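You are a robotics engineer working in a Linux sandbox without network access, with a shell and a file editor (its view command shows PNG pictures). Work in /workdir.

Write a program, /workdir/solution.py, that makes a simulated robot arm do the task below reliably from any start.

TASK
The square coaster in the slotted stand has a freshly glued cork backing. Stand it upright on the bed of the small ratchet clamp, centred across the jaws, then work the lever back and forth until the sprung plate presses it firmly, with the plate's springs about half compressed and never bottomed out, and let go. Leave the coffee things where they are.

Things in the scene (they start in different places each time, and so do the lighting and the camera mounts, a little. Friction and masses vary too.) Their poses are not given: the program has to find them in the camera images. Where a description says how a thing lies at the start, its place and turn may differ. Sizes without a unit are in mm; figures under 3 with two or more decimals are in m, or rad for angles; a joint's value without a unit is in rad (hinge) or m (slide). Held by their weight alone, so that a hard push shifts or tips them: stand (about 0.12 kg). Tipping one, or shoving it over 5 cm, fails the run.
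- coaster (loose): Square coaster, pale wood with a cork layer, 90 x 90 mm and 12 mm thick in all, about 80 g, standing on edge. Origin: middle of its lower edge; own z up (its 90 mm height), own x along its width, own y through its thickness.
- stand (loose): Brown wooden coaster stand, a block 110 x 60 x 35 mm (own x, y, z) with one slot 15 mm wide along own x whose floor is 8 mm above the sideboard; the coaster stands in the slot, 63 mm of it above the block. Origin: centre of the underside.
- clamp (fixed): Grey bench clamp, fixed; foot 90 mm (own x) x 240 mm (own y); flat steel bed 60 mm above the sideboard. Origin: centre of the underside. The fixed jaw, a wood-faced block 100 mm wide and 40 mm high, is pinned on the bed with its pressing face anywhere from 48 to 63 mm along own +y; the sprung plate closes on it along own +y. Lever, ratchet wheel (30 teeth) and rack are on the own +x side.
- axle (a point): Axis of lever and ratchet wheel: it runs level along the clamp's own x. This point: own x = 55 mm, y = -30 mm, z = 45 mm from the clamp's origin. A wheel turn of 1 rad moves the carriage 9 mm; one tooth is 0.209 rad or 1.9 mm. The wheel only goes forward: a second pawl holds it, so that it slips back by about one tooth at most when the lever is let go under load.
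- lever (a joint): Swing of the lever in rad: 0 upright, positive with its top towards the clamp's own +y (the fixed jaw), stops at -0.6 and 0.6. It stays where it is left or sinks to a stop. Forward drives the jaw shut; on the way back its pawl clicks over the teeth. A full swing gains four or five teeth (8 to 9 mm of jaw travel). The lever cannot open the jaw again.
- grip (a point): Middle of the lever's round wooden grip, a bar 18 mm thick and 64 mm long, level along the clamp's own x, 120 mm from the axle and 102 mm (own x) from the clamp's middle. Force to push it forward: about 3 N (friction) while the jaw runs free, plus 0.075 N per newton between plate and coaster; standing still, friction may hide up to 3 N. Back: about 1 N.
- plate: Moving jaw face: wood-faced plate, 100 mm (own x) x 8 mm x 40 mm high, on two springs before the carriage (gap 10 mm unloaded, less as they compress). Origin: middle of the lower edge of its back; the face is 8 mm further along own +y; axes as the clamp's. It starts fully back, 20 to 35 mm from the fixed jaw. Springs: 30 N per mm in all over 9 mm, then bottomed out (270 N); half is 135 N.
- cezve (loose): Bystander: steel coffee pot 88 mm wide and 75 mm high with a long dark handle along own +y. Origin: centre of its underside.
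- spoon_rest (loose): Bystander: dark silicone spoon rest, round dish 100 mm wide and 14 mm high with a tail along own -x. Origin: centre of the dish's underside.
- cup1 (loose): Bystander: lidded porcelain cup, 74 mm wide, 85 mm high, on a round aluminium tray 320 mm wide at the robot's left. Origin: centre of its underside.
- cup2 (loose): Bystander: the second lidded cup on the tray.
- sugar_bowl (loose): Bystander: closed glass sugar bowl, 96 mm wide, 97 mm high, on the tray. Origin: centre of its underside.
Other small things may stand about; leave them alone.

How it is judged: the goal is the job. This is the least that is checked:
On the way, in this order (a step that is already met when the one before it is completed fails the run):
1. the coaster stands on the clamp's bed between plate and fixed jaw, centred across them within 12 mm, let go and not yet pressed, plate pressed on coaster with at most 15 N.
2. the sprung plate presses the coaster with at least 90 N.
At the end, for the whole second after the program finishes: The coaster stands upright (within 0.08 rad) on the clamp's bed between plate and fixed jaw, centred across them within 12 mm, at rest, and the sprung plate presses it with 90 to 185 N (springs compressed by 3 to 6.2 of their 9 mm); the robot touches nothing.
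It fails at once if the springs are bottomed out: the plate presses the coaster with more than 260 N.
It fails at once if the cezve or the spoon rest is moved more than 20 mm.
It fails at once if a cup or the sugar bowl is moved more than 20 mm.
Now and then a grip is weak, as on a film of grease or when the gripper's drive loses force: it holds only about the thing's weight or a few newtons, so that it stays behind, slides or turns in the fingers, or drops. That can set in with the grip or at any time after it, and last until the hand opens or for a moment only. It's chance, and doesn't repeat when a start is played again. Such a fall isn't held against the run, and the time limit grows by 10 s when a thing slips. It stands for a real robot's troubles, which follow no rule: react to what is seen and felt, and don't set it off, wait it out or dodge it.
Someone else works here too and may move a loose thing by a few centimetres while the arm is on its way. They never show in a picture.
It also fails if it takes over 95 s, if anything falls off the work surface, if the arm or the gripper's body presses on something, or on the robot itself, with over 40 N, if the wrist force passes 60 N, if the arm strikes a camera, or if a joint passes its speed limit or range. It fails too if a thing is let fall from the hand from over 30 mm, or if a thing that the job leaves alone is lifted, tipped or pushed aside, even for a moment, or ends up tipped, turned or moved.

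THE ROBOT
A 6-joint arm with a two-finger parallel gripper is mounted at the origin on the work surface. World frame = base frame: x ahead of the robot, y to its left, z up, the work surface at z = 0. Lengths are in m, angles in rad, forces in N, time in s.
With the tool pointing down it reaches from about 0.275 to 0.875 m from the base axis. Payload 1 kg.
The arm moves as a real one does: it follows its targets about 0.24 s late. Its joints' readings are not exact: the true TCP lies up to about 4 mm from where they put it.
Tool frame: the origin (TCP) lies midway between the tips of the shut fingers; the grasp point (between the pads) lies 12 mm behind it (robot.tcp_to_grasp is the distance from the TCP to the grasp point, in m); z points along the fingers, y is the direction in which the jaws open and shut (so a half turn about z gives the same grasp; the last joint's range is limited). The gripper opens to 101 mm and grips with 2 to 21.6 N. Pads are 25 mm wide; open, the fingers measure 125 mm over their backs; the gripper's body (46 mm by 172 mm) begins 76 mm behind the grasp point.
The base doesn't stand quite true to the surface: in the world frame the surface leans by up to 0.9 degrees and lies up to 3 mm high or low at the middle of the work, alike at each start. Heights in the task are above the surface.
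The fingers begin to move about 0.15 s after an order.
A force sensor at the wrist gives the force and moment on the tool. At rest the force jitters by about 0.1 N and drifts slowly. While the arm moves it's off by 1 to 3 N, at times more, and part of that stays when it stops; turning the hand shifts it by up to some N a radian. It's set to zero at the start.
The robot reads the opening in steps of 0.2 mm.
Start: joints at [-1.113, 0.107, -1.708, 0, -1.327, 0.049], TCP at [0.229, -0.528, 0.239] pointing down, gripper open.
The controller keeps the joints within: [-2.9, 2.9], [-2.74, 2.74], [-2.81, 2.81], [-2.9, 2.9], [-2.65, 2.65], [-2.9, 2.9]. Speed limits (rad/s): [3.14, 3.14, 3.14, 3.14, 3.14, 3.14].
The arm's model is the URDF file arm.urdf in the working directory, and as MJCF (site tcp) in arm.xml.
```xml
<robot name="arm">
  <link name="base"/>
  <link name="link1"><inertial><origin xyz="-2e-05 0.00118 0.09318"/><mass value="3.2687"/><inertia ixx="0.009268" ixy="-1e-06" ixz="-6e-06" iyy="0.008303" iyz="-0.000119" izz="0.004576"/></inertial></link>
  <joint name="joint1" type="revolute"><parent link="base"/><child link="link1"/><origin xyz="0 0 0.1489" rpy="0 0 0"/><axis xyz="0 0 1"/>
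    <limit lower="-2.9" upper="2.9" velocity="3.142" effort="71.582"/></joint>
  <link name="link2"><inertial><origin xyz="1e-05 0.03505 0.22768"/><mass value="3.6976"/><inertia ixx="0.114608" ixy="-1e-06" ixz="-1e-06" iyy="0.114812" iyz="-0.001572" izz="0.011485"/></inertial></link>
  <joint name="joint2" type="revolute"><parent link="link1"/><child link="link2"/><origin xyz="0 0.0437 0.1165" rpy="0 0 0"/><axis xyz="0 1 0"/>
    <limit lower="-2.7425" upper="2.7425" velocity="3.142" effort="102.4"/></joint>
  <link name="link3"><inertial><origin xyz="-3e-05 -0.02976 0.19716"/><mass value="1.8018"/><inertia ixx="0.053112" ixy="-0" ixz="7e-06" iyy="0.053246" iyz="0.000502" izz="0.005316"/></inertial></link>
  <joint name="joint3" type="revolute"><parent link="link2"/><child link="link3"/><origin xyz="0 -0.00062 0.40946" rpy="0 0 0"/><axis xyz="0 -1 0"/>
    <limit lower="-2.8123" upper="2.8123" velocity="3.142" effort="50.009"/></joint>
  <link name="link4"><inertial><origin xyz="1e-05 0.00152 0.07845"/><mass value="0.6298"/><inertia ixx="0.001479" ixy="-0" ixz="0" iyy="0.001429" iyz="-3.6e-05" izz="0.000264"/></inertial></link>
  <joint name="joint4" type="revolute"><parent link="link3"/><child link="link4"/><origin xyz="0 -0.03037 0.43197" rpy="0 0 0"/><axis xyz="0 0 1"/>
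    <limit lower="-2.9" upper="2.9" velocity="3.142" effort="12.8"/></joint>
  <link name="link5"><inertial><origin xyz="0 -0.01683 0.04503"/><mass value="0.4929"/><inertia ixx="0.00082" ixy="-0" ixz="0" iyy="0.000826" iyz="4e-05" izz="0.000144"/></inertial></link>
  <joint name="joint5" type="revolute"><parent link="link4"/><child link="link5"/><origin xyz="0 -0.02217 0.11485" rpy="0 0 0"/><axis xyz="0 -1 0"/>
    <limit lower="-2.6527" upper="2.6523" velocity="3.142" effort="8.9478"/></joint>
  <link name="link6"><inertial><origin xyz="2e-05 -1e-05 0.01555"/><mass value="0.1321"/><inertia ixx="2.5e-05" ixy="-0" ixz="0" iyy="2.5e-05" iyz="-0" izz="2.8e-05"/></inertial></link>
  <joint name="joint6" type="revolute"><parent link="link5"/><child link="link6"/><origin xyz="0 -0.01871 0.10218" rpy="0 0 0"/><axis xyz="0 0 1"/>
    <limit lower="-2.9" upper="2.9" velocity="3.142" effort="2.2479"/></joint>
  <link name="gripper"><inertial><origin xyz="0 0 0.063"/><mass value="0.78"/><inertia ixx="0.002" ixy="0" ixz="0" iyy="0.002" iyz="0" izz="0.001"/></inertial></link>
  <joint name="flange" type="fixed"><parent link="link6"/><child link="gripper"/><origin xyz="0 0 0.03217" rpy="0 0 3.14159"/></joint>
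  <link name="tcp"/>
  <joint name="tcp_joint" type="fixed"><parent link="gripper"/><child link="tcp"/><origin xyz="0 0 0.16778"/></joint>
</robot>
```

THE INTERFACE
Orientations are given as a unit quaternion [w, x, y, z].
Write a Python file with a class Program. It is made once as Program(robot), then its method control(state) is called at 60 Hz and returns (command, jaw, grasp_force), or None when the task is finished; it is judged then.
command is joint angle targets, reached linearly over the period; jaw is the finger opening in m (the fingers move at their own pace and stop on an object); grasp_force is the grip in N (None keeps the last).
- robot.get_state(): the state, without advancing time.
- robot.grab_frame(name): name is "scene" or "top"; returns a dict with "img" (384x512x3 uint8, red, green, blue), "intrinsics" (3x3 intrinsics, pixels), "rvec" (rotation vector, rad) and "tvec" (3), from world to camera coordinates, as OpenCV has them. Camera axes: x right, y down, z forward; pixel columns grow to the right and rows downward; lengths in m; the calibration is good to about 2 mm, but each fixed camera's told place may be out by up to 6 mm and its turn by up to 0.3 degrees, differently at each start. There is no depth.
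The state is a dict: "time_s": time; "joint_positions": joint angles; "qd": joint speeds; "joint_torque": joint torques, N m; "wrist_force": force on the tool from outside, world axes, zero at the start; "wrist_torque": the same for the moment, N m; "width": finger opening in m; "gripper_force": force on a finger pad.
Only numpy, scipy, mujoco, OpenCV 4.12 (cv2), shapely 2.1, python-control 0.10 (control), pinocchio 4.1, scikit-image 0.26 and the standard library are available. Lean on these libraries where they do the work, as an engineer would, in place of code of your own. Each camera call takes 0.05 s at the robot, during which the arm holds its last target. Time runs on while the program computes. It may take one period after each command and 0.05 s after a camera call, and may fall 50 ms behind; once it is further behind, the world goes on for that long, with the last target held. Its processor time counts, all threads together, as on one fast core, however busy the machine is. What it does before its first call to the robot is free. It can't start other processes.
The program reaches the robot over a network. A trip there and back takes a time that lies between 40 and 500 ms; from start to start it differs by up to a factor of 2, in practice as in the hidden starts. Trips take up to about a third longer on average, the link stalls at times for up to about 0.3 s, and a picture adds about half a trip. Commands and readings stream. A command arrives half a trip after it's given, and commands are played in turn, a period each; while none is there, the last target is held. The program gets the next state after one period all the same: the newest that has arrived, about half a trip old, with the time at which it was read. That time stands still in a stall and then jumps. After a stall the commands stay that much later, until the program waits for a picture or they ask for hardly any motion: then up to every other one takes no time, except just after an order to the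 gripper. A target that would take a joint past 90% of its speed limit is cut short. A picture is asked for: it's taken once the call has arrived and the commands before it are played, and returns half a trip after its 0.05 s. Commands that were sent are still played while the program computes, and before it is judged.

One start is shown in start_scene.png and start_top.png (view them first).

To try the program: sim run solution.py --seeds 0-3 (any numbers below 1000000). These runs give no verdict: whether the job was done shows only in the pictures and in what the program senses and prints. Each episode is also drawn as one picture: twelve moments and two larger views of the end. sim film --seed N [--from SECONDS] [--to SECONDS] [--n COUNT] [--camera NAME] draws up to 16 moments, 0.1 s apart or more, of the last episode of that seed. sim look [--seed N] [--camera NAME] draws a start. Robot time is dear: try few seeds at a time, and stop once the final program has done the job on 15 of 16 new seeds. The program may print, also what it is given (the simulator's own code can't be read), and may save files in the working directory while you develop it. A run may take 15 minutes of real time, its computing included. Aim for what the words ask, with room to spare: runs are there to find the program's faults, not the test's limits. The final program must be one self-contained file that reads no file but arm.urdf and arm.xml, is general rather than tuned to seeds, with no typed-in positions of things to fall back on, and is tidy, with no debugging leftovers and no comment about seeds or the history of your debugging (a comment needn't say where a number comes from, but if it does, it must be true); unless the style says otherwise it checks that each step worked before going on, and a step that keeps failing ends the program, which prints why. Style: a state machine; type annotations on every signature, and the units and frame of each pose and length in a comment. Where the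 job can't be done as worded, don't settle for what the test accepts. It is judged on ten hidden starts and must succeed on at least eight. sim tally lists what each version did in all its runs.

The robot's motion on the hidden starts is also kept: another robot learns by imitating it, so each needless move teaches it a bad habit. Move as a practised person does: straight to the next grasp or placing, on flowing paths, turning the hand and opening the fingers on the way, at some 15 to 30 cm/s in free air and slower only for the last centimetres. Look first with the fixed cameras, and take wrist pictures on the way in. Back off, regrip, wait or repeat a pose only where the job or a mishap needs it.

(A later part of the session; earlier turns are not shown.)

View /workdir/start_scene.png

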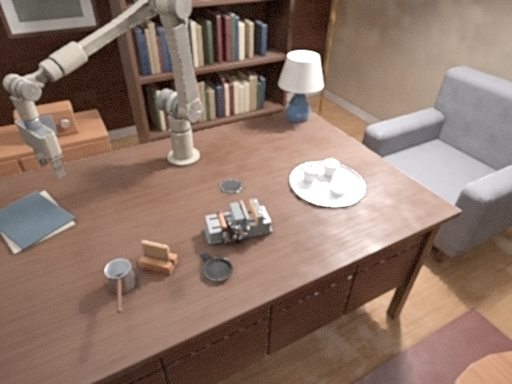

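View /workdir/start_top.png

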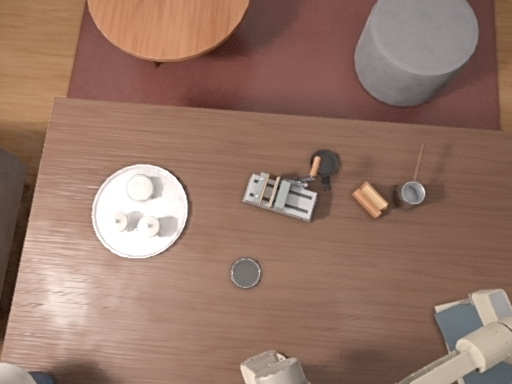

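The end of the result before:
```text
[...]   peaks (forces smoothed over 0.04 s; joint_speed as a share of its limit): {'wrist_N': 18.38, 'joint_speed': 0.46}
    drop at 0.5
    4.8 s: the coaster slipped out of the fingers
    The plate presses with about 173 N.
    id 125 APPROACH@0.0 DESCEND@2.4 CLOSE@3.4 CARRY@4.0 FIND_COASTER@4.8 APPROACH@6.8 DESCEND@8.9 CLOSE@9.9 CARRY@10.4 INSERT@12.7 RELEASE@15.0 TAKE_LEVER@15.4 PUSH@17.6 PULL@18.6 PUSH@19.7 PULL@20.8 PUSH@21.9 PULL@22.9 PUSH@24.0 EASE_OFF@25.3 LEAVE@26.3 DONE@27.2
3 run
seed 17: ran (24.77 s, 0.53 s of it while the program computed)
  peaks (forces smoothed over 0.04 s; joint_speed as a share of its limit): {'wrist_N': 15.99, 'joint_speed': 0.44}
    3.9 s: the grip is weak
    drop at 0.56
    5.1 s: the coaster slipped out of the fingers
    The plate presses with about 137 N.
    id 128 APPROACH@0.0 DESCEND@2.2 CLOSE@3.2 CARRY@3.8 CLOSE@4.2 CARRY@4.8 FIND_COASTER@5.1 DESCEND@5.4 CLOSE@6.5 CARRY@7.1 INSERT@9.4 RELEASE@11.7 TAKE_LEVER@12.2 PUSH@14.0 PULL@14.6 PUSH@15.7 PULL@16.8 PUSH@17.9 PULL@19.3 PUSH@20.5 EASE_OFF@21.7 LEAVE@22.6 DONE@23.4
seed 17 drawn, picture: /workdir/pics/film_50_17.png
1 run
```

```bash
cd /workdir && wc -l solution.py && sed -n 1,520p solution.py
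```

```bash
cd /workdir && sed -n 520,1000p solution.py
```

```bash
cd /workdir && sed -n 1000,1600p solution.py
```

```text
1567 solution.py
"""Stand the coaster in the ratchet clamp and work the lever until the springs are half compressed.

Units are m, rad, N and s, except that the extents of a Block are in mm. A pose is a 4x4 matrix.
Frames:
  world  the base frame, as the joint readings have it;
  seen   the base frame as the top camera has it, with z = 0 on the surface under the thing
         looked at. It is some mm off the world, so the hand is measured in it before each
         fine move: seen position = world position + hand offset;
  tool, clamp, stand, coaster  the own frames of the task description.
"""
from __future__ import annotations

import enum
from collections import Counter, deque
from dataclasses import dataclass, replace
from itertools import product
from typing import Any, Callable, Generator, Iterable, NamedTuple, Sequence

import cv2
import mujoco
import numpy as np
from scipy import fft, optimize
from scipy.interpolate import BSpline
from scipy.spatial.transform import Rotation

cv2.setNumThreads(1)

Array = np.ndarray
MM = 1e-3
PERIOD = 1 / 60                    # s
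UP = np.array([0.0, 0.0, 1.0])

# Coaster and stand, m.
SIDE, THICKNESS = 0.090, 0.012
SLOT_FLOOR = 0.008                 # above the surface

# Clamp, m in the clamp frame.
BED, JAW_TOP = 0.060, 0.100        # z
PLATE_FACE = 0.028                 # y, fully back
JAW_RANGE = (0.048, 0.063)         # y of the fixed jaw's face
AXLE_Y, AXLE_Z = -0.030, 0.045
GRIP_X, LEVER_LENGTH, GRIP_RADIUS = 0.102, 0.120, 0.009
LEVER_STOP = 0.6                   # rad
TOOTH = 2 * np.pi / 30             # rad
FEED = 0.009                       # m of carriage travel per rad of the wheel
LOAD_PER_RAD = 30e3 * FEED         # N on the coaster per rad of the wheel
LEVER_RATIO = 0.075                # N at the grip per N on the coaster
LOAD_WANTED = 137.0                # N
LOAD_RANGE = (98.0, 180.0)         # N, accepted as about half compressed

# Hand and motion.
GRIP_FORCE = 21.0                  # N
PAD_DEPTH = 0.0115                 # m from the TCP back to the middle of the pads
PAD_HALF_WIDTH = 0.0125            # m
STAND_OFF = 0.064                  # m back along the fingers from a grasp, where the hand is measured
GRASP_DEPTH = 0.036                # m from the coaster's top edge down to the TCP
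OPEN, WIDE_OPEN = 0.050, 0.101     # m between the pads
CAGE = 0.021                       # m; loose round the grip, so only the pushing pad bears
FAST, SLOW = 0.30, 0.05            # m/s
ACCELERATION = 0.9                 # m/s^2
JOINT_SPEED = 2.2                  # rad/s
LAG = 0.32                         # s from a command until its effect is read back
CARRY_HEIGHT = 0.138               # m, coaster's lower edge above the surface
ATTEMPTS = 5


def pose(xyz: Sequence[float] = (0, 0, 0), rotvec: Sequence[float] = (0, 0, 0)) -> Array:
    """Pose from a position (m) and a rotation vector (rad), both in the parent frame."""
    result = np.eye(4)
    result[:3, :3] = cv2.Rodrigues(np.array(rotvec, float))[0]
    result[:3, 3] = xyz
    return result


def on_surface(place: Sequence[float]) -> Array:
    """Pose of an upright thing from its x, y (m) and yaw (rad) in the parent frame."""
    return pose((place[0], place[1], 0), (0, 0, place[2]))


def turn_between(start: Array, goal: Array) -> Array:
    """Rotation vector (rad, parent frame) that takes one pose's orientation to the other's."""
    return Rotation.from_matrix(goal[:3, :3] @ start[:3, :3].T).as_rotvec()


def point(frame: Array, xyz: Sequence[float] | Array) -> Array:
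    """Points (m) given in a frame, in that frame's parent."""
    return np.asarray(xyz, float) @ frame[:3, :3].T + frame[:3, 3]


POINT_DOWN = pose(rotvec=(np.pi, 0, 0))     # tool orientation in an upright frame
HALF_TURN = pose(rotvec=(0, 0, np.pi))


# ---------------------------------------------------------------------------------------------
# Vision: things are models made of blocks, drawn and compared with the pictures.

class Block(NamedTuple):
    """A box with extents in mm in `frame` (pose, seen frame); edges along z may be bevelled."""
    frame: Array
    x: tuple[float, float]
    y: tuple[float, float]
    z: tuple[float, float]
    bevel: float = 0.0             # mm
    ignored: bool = False          # it only hides what is behind it


RING_ENDS = np.array([[0, 0], [1, 0], [1, 0], [1, 1], [1, 1], [0, 1], [0, 1], [0, 0]])
RING_BEVEL = np.array([[1, 0], [-1, 0], [0, 1], [0, -1], [-1, 0], [1, 0], [0, -1], [0, 1]])
VERTEX_ENDS = np.c_[np.tile(RING_ENDS, (2, 1)), np.repeat([0, 1], 8)]
VERTEX_BEVEL = np.c_[np.tile(RING_BEVEL, (2, 1)), np.zeros(16)]
FACES = np.array([[i, (i + 1) % 8, (i + 1) % 8 + 8] + [i + 8] * 5 for i in range(8)]
                 + [list(range(7, -1, -1)), list(range(8, 16))])

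SUBPIXELS = 4
BLUR = (0.58, 1.2)                                 # px, of brightness and of colour
LIKENESS = (0.3, 30.0)                             # px; how firmly a block's faces share them
NOISE = np.array([8.0, 2.5, 2.5], np.float32)      # levels of Y, Cr and Cb

# Plan of the work area, m in the seen frame; columns run along x and rows along y.
CELL = 0.005
PLAN_X, PLAN_Y = np.meshgrid(0.15 + CELL * np.arange(160), -0.64 + CELL * np.arange(256))
WORK_AREA = (PLAN_X > 0.25) & (abs(PLAN_Y) < 0.52) & (np.hypot(PLAN_X, PLAN_Y) < 0.85)


def plan_cells(height: float) -> Array:
    """The points (m, seen frame) of the plan at a height (m) above the surface."""
    return np.dstack([PLAN_X, PLAN_Y, np.full_like(PLAN_X, height)])


def vertices(blocks: Sequence[Block]) -> Array:
    """The 16 vertices of each block, m in the seen frame."""
    frames = np.array([block.frame for block in blocks])
    extents = np.array([(block.x, block.y, block.z) for block in blocks], float)
    bevels = np.array([block.bevel for block in blocks])
    own = (extents[:, np.arange(3), VERTEX_ENDS] + bevels[:, None, None] * VERTEX_BEVEL) * MM
    return own @ frames[:, :3, :3].transpose(0, 2, 1) + frames[:, None, :3, 3]


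def to_lab(rgb: Array) -> Array:
    return cv2.cvtColor(rgb.astype(np.float32) / 255, cv2.COLOR_RGB2Lab)


class View:
    """One picture with its camera, and optionally an earlier one to serve as background."""

    def __init__(self, frame: dict[str, Any], earlier: View | None = None) -> None:
        rotation = cv2.Rodrigues(np.asarray(frame["rvec"], float))[0]
        translation = np.asarray(frame["tvec"], float).ravel()
        self.matrix = np.asarray(frame["intrinsics"]) @ np.c_[rotation, translation]
        self.eye = -rotation.T @ translation       # m, world
        self.skew = np.zeros(3)                    # m, this camera's world minus the seen frame
        self.rgb = frame["img"]
        self.ycc = cv2.GaussianBlur(
            cv2.cvtColor(self.rgb.astype(np.float32), cv2.COLOR_RGB2YCrCb), (3, 3), 0.5)
        self.earlier = earlier
        self.links: list[Array] = []               # arm link poses (world) at the exposure

    def project(self, points: Array) -> Array:
        """Pixels of points (m, seen frame)."""
        rays = (points + self.skew) @ self.matrix[:, :3].T + self.matrix[:, 3]
        return rays[..., :2] / rays[..., 2:]

    def level_move(self, origin: Array, pixels: Array) -> Array:
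        """The level move (m) of a point (m, seen frame) that shifts its image by `pixels`."""
        ray = np.linalg.solve(self.matrix[:, :3], np.r_[self.project(origin) + pixels, 1])
        eye = self.eye - self.skew
        return eye + ray * (origin[2] - eye[2]) / ray[2] - origin

    def sample(self, image: Array, points: Array) -> Array:
        """Values of an image of this camera at points (m, seen frame)."""
        pixels = np.clip(np.round(self.project(points)), 0, np.array(image.shape[1::-1]) - 1)
        return image[pixels[..., 1].astype(int), pixels[..., 0].astype(int)]

    def plan(self, height: float) -> Array:
        """Lab colours on the plan of the work area at a height (m) above the surface."""
        pixels = self.project(plan_cells(height)).astype(np.float32)
        return to_lab(cv2.remap(self.rgb, pixels, None, cv2.INTER_LINEAR,
                                borderMode=cv2.BORDER_REPLICATE))


def greyness(lab: Array) -> Array:
    """0 to 1: less coloured than the sideboard."""
    saturation = np.hypot(lab[..., 1], lab[..., 2]) / (lab[..., 0] + 16)
    return np.clip(5 * (0.62 - saturation / np.median(saturation)), 0, 1)


def clampness(plan: Array) -> Array:
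    """0 to 1 on a plan in Lab colours: grey, not dark and narrower than the tray."""
    light = np.clip(5 * (plan[..., 0] / np.median(plan[..., 0]) - 0.7), 0, 1)
    grey = cv2.morphologyEx((greyness(plan) * light).astype(np.float32), cv2.MORPH_CLOSE,
                            np.ones((5, 5)))
    return cv2.morphologyEx(grey, cv2.MORPH_TOPHAT,
                            cv2.getStructuringElement(cv2.MORPH_ELLIPSE, (31, 31)))


def woodness(lab: Array) -> Array:
    """0 to 1: yellower than the sideboard, as pale wood is in light and in shade."""
    yellow = lab[..., 2] - lab[..., 1]
    return np.clip((yellow - np.median(yellow[::4, ::4]) - 2) / 8, 0, 1)


class RectangleFinder:
    """Finds the rectangle of a given size (m along own x and y) that stands out most on a plan."""
    YAWS = np.arange(-np.pi / 2, np.pi / 2, np.pi / 60)
    RIM = 0.020                    # m

    def __init__(self, size_x: float, size_y: float) -> None:
        x, y = np.meshgrid(*(fft.fftfreq(n, 1 / n) * CELL for n in PLAN_X.shape[::-1]))
        cos, sin = np.cos(self.YAWS)[:, None, None], np.sin(self.YAWS)[:, None, None]
        outside = np.maximum(abs(cos * x + sin * y) - size_x / 2,
                             abs(cos * y - sin * x) - size_y / 2)
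        body = np.clip(0.5 - outside / CELL, 0, 1)
        rim = np.clip(0.5 + (self.RIM - outside) / CELL, 0, 1) - body
        kernels = body / body.sum((1, 2), keepdims=True) - rim / rim.sum((1, 2), keepdims=True)
        self.spectra = fft.rfft2(kernels.astype(np.float32))

    def find(self, feature: Array) -> tuple[float, Array]:
        """Contrast (0 to 1) and place: x, y (m) and yaw (rad) in the seen frame."""
        scores = fft.irfft2(fft.rfft2(feature.astype(np.float32)) * self.spectra) * WORK_AREA
        yaw, row, column = np.unravel_index(scores.argmax(), scores.shape)
        return float(scores.max()), np.array([PLAN_X[row, column], PLAN_Y[row, column],
                                              self.YAWS[yaw]])


def painting_order(blocks: Sequence[Block], view: View) -> list[tuple[int, int]]:
    """(block, face) of all faces turned to the camera, from back to front."""
    corners, count = vertices(blocks), len(blocks)
    normals = np.array([np.r_[block.frame[:3, :3].T, -block.frame[:3, :3].T] for block in blocks])
    heights = np.einsum("aki,bci->abkc", normals, corners)
    planes = heights[np.arange(count), np.arange(count)].max(-1)
    gaps = heights.min(-1) - planes[:, None]
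    # Of two blocks, the one on the camera's side of a plane that parts them is in front.
    # Where such planes disagree, neither hides the other.
    widest = np.maximum(gaps.max(-1), gaps.max(-1).T)
    parting = gaps > np.minimum(widest, 0)[..., None] - 1e-6
    faces_eye = (normals @ view.eye > planes)[:, None]
    behind = (parting & faces_eye).any(-1) | (parting & ~faces_eye).any(-1).T
    ignored = np.array([block.ignored for block in blocks])
    behind &= ~behind.T & ~np.outer(ignored, ignored)
    pixels = view.project(corners)
    left, order = list(range(count)), []
    while left:
        order.append(left.pop(int(behind[np.ix_(left, left)].sum(0).argmin())))
    u, v = np.moveaxis(pixels[:, FACES], -1, 0)
    area = (v * np.roll(u, -1, -1) - u * np.roll(v, -1, -1)).sum(-1) / 2
    return [(block, face) for block in order for face in np.flatnonzero(area[block] > 1.0)]


def robust_cost(residuals: Array) -> Array:
    """Cost of each pixel's residuals (last axis, in units of noise); large ones count less."""
    return np.log1p(np.einsum("...c,...c", residuals, residuals) / 4)


class Patch:
    """The part of a picture round a model. Each face gets the one colour that suits it best."""
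    MARGIN = 7                     # px

    def __init__(self, view: View, blocks: Sequence[Block]) -> None:
        self.view = view
        pixels = view.project(vertices([b for b in blocks if not b.ignored])).reshape(-1, 2)
        limit = np.array(view.rgb.shape[1::-1])
        self.corner = np.clip(pixels.min(0) - self.MARGIN, 0, limit - 8).astype(int)
        end = np.clip(pixels.max(0) + self.MARGIN, self.corner + 8, limit).astype(int)
        self.width, self.height = end - self.corner
        window = np.s_[self.corner[1]:end[1], self.corner[0]:end[0]]
        self.image = view.ycc[window]
        self.earlier = view.earlier.ycc[window] if view.earlier else np.zeros_like(self.image)
        # Label 0 is the background and label 1 is whatever is ignored.
        self.faces = painting_order(blocks, view)
        ignored = np.array([blocks[block].ignored for block, _ in self.faces], bool)
        self.face_labels = np.where(ignored, 1, 1 + np.cumsum(~ignored)).tolist()
        self.label_count = 2 + int((~ignored).sum())
        owners = np.r_[-1, np.array(self.faces).reshape(-1, 2)[~ignored, 0]]
        alike = owners[:, None] == owners
        self.unlikeness = np.eye(len(owners)) - alike / alike.sum(1)
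        rows, columns = (np.arange(n * SUBPIXELS) // SUBPIXELS for n in (self.height, self.width))
        self.pixel_of = (rows[:, None] * self.width + columns).ravel()

    def draw(self, blocks: Sequence[Block]) -> Array:
        """The label of every subpixel."""
        pixels = (self.view.project(vertices(blocks)) - self.corner + 0.5) * SUBPIXELS - 0.5
        polygons = np.ascontiguousarray(np.round(pixels * 16).astype(np.int32)[:, FACES])
        labels = np.zeros((self.height * SUBPIXELS, self.width * SUBPIXELS), np.uint8)
        for face, label in zip(self.faces, self.face_labels):
            cv2.fillConvexPoly(labels, polygons[face], label, cv2.LINE_8, 4)
        return labels.ravel()

    def cover(self, blocks: Sequence[Block]) -> Array:
        """The share of every pixel that each label takes."""
        shape = (self.height, self.width, self.label_count)
        counts = np.bincount(self.pixel_of * shape[2] + self.draw(blocks), minlength=np.prod(shape))
        return counts.reshape(shape).astype(np.float32) / SUBPIXELS**2

    def best_shift(self, blocks: Sequence[Block], reach: int) -> Array:
        """The shift (px), up to `reach`, at which the model beats the background by most."""
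        cover = cv2.GaussianBlur(self.cover(blocks), (5, 5), 0.8)
        used = (cover[..., 0] < 0.5) & (cover[..., 1] < 0.1)
        shifts = np.mgrid[-reach:reach + 1, -reach:reach + 1].reshape(2, -1).T
        stride = [1, self.view.rgb.shape[1]]
        pixels = ((np.argwhere(used)[:, ::-1] + self.corner) @ stride)[:, None] + shifts @ stride
        colours = self.view.ycc.reshape(-1, 3).take(pixels, 0, mode="clip") / NOISE
        if self.view.earlier:
            behind = self.view.earlier.ycc.reshape(-1, 3).take(pixels, 0, mode="clip") / NOISE
        else:
            behind = np.median(self.image[cover[..., 0] > 0.99], 0) / NOISE
        basis = cover[used][:, 2:]
        gram = basis.T @ basis + np.float32(0.02) * np.eye(basis.shape[1], dtype=np.float32)
        wanted = (colours - cover[used][:, :1, None] * behind).reshape(len(basis), -1)
        left = (wanted - basis @ np.linalg.solve(gram, basis.T @ wanted)).reshape(colours.shape)
        return shifts[(robust_cost(colours - behind) - robust_cost(left)).sum(0).argmax()]

    def compare(self, blocks: Sequence[Block],
                variations: Iterable[tuple[list[Block], list[Block]]]) -> tuple[Array, Array]:
        """Residuals (in units of noise) and the drawing's change for each varied pair of models."""
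        sharp = self.cover(blocks)
        covers = [cv2.GaussianBlur(sharp, (7, 7), sigma) for sigma in BLUR]
        used = (covers[1][..., 0] < 0.97) & (covers[0][..., 1] < 0.1)
        free = (covers[1][..., :1] > 0.93).astype(np.float32)
        known = np.dstack([(self.image - self.earlier) * free, free])
        spread = cv2.GaussianBlur(known, (0, 0), 1.5) + 1e-3 * cv2.blur(known, (21, 21))
        background = self.earlier + spread[..., :3] / (spread[..., 3:] + 1e-9)

        colours, behind = self.image[used], background[used]
        mean = self.image.mean((0, 1))
        palette = np.zeros((self.label_count, 3))
        residuals, solvers = np.zeros(colours.shape), []
        for channel, cover in enumerate((covers[0], covers[1], covers[1])):
            shares = cover[used].astype(float)
            basis = shares[:, 1:]
            solver = np.linalg.solve(basis.T @ basis + 0.01 * np.eye(basis.shape[1])
                                     + LIKENESS[min(channel, 1)] * self.unlikeness, basis.T)
            wanted = (colours[:, channel] - mean[channel]
                      - shares[:, 0] * (behind[:, channel] - mean[channel]))
            palette[1:, channel] = solver @ wanted
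            residuals[:, channel] = wanted - basis @ palette[1:, channel]
            solvers.append((basis, solver))
        palette[1:] += mean

        slopes = []
        for plus, minus in variations:
            ahead, back = self.draw(plus), self.draw(minus)
            changed = np.flatnonzero((ahead != back) & (ahead != 1) & (back != 1))
            ahead, back, pixel = ahead[changed], back[changed], self.pixel_of[changed]
            uncovered = (ahead == 0).astype(int) - (back == 0)
            change = (palette[ahead] - palette[back]
                      + background.reshape(-1, 3)[pixel] * uncovered[:, None])
            slopes.append([cv2.GaussianBlur(
                np.bincount(pixel, change[:, channel], used.size).reshape(used.shape)
                .astype(np.float32), (7, 7), BLUR[min(channel, 1)])[used] for channel in range(3)])
        slopes = np.reshape(slopes, (len(slopes), 3, len(colours))).T.astype(float) / (2 * SUBPIXELS**2)
        for channel, (basis, solver) in enumerate(solvers):
            slopes[:, channel] -= basis @ (solver @ slopes[:, channel])
        return residuals / NOISE, slopes / NOISE[:, None]

    def misfit(self, blocks: Sequence[Block]) -> float:
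        """Mean robust cost of the model's pixels."""
        residuals, _ = self.compare(blocks, [])
        return float(robust_cost(residuals).sum() / (len(residuals) + 1))


Model = Callable[[Array, View], list[Block]]


def fit(views: Sequence[View], model: Model, start: Array, steps: Sequence[float],
        spreads: Sequence[float], rounds: int = 8) -> Array:
    """Robust Gauss-Newton fit of a model's parameters to pictures.

    `steps` move the model by about a third of a pixel; `spreads` say how far off `start` may be.
    """
    steps, values = np.array(steps), np.array(start, float)
    stiffness = (steps / spreads) ** 2
    patches = [Patch(view, model(values, view)) for view in views]
    for _ in range(rounds):
        normal, pull = np.diag(stiffness), stiffness * (start - values) / steps
        for patch in patches:
            view = patch.view
            residuals, slopes = patch.compare(
                model(values, view),
                ((model(values + step, view), model(values - step, view))
                 for step in np.diag(steps)))
            weights = 0.1 / (1 + (residuals**2).sum(1) / 4)
            weighted = (slopes * weights[:, None, None]).reshape(-1, len(steps))
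            normal += weighted.T @ slopes.reshape(-1, len(steps))
            pull += weighted.T @ residuals.ravel()
        change = np.clip(1.4 * np.linalg.solve(normal, pull), -3, 3)
        values += change * steps
        if abs(change).max() < 0.15:
            break
    return values


def moved(blocks: Iterable[Block], offset: Array) -> list[Block]:
    """The blocks moved by an offset (m, seen frame)."""
    shift = pose(offset)
    return [Block(shift @ block.frame, *block[1:]) for block in blocks]


def hiding(blocks: Iterable[Block]) -> list[Block]:
    return [block._replace(ignored=True) for block in blocks]


def grip_centre(angle: float | Array) -> Array:
    """Middle of the lever's grip (m, clamp frame) at a swing (rad)."""
    return np.stack([np.full_like(angle, GRIP_X, float), AXLE_Y + LEVER_LENGTH * np.sin(angle),
                     AXLE_Z + LEVER_LENGTH * np.cos(angle)], -1)


@dataclass
class Clamp:
    frame: Array                   # pose, seen frame
    jaw: float                     # m, clamp y of the fixed jaw's face
    lever: float                   # rad
    skew: Array                    # m, the scene camera's skew here

    @property
    def seat(self) -> Array:
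        """Pose (seen frame) of the coaster on the bed, in the middle of the gap."""
        return self.frame @ pose((0, (PLATE_FACE + self.jaw) / 2, BED))

    def blocks(self, view: View) -> list[Block]:
        own, jaw = self.frame, self.jaw / MM
        lever = own @ pose((0, AXLE_Y, AXLE_Z), (-self.lever, 0, 0))
        eye = np.linalg.solve(own, np.r_[view.eye, 1])[:3] - grip_centre(self.lever)
        grip = own @ pose(grip_centre(self.lever), (-np.arctan2(eye[1], eye[2]), 0, 0))
        return [Block(own, (-45, 45), (-120, 120), (0, 7)),                       # foot
                Block(own, (-45, 45), (-110, 110), (7, 60)),                      # body
                *(Block(own, (-45, 45), shade, (60, 60.05))                       # shaded bed
                  for shade in ((-55, -5), (-5, 24), (24, jaw + 10))),
                *(Block(own, slot, (-98, 98), (60.05, 60.1)) for slot in ((-28, -20), (20, 28))),
                Block(own, (-44.5, 44.5), (-19.5, 9.5), (60.1, 100)),             # carriage
                Block(own, (-50, 50), (20, 28), (60.1, 101)),                     # plate
                Block(own, (-50, 50), (jaw, jaw + 5), (60.1, 100)),               # jaw's wood
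                Block(own, (-50, 50), (jaw + 5, jaw + 26), (60.1, 100)),          # fixed jaw
                Block(own, (50, 60), (-68, 22), (8, 82), ignored=True),           # ratchet
                Block(lever, (62, 68), (-9, 9), (-10, 128), ignored=True),
                Block(grip, (-32, 32), (-8.5, 8.5), (-2, 2))]


def coaster_block(frame: Array, above: float = 0.0) -> Block:
    """The coaster at a pose (seen frame), or its part above a height (m, coaster frame)."""
    return Block(frame, (-45, 45), (-6, 6), (above / MM, 90))


@dataclass
class Stand:
    frame: Array                   # pose, seen frame
    along: float                   # m, stand x of the coaster in the slot
    lean: float                    # rad, of the coaster about stand x
    skew: Array                    # m, the scene camera's skew here

    @property
    def coaster(self) -> Array:
        """Pose of the coaster in the slot, seen frame."""
        return self.frame @ pose((self.along, 0, SLOT_FLOOR), (self.lean, 0, 0))

    def blocks(self) -> list[Block]:
        return [Block(self.frame, (-55, 55), (-7.5, 7.5), (0, 8)),
                Block(self.frame, (-55, 55), (-30, -7.5), (0, 35)),
                Block(self.frame, (-55, 55), (7.5, 30), (0, 35)), coaster_block(self.coaster)]


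def arm_blocks(view: View, offset: Array, opening: float) -> list[Block]:
    """The gripper's housing and what may hide it, for a hand offset and finger opening (m)."""
    forearm, wrist, tool = (pose(offset) @ link for link in view.links)
    pad = opening / 2 / MM
    return [Block(tool, (-23, 23), (-86.5, 86.5), (-166, -96), bevel=9),
            Block(tool, (-18, 18), (-81, 81), (-166.1, -166), bevel=4),
            *hiding([Block(tool, (-26, 26), (-26, 26), (-290, -166.1), bevel=15),
                     Block(tool, (-15, 15), (-pad - 22, pad + 22), (-96, -75)),
                     Block(tool, (-12.5, 12.5), (pad, pad + 10), (-75, 0)),
                     Block(tool, (-12.5, 12.5), (-pad - 10, -pad), (-75, 0)),
                     Block(forearm, (-28, 28), (-55, -5), (0, 350), bevel=10),
                     Block(forearm, (-38, 38), (-68, 8), (350, 465), bevel=22),
                     Block(wrist, (-36, 36), (-75, 62), (75, 150))])]


def find_lever(top: View, clamp: Array) -> tuple[float, float]:
    """How well a wooden bar shows (0 to 1) and its swing (rad), for a clamp pose (seen frame)."""
    angles = np.linspace(-LEVER_STOP, LEVER_STOP, 81)
    along = np.linspace(-0.02, 0.02, 9)[:, None, None] * [1, 0, 0]
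    wood = woodness(to_lab(top.rgb))
    middle, *sides = (top.sample(wood, point(clamp, grip_centre(angles) + along + [0, y, 0])).mean(0)
                      for y in (0, -0.018, 0.018))
    scores = np.convolve(middle - np.mean(sides, 0), np.hanning(11) / np.hanning(11).sum(), "same")
    return float(scores.max()), float(angles[scores.argmax()])


def measure_clamp(top: View, scene: View, place: Array) -> Clamp:
    """The clamp, from its rough place (x, y in m and yaw in rad up to a half turn, seen frame)."""
    (_, lever), yaw = max((find_lever(top, on_surface((*place[:2], yaw))), yaw)
                          for yaw in (place[2], place[2] + np.pi))

    def clamp_of(values: Array) -> Clamp:
        skew = np.r_[values[5:], np.zeros(8 - len(values))]
        return Clamp(on_surface(values), values[3], values[4], skew)

    def model(values: Array, view: View) -> list[Block]:
        clamp = clamp_of(values)
        return moved(clamp.blocks(view), clamp.skew) if view is scene else clamp.blocks(view)

    def aligning_move(values: Array, view: View, reach: int) -> Array:
        blocks = model(values, view)
        return view.level_move(np.r_[values[:2], BED],
                               Patch(view, blocks).best_shift(blocks, reach))[:2]

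    steps, spreads = [MM, MM, 0.012, MM, 0.01], [0.02, 0.02, 0.2, 0.01, 0.2]
    values = np.r_[place[:2], yaw, np.mean(JAW_RANGE), lever]
    values[:2] += aligning_move(values, top, 3)
    values = fit([top], model, values, steps, spreads)
    values = np.r_[values, aligning_move(values, scene, 5)]
    clamp = clamp_of(fit([top, scene], model, values, steps + [MM, MM], spreads + [0.02, 0.02], 5))
    clamp.jaw = float(np.clip(clamp.jaw, *JAW_RANGE))
    return clamp


def measure_stand(top: View, scene: View, place: Array) -> Stand:
    """The stand with the coaster, from its rough place (x, y in m and yaw in rad, seen frame)."""
    def stand_of(values: Array) -> Stand:
        skew = np.r_[values[5:], np.zeros(8 - len(values))]
        return Stand(on_surface(values), values[3], values[4], skew)
```

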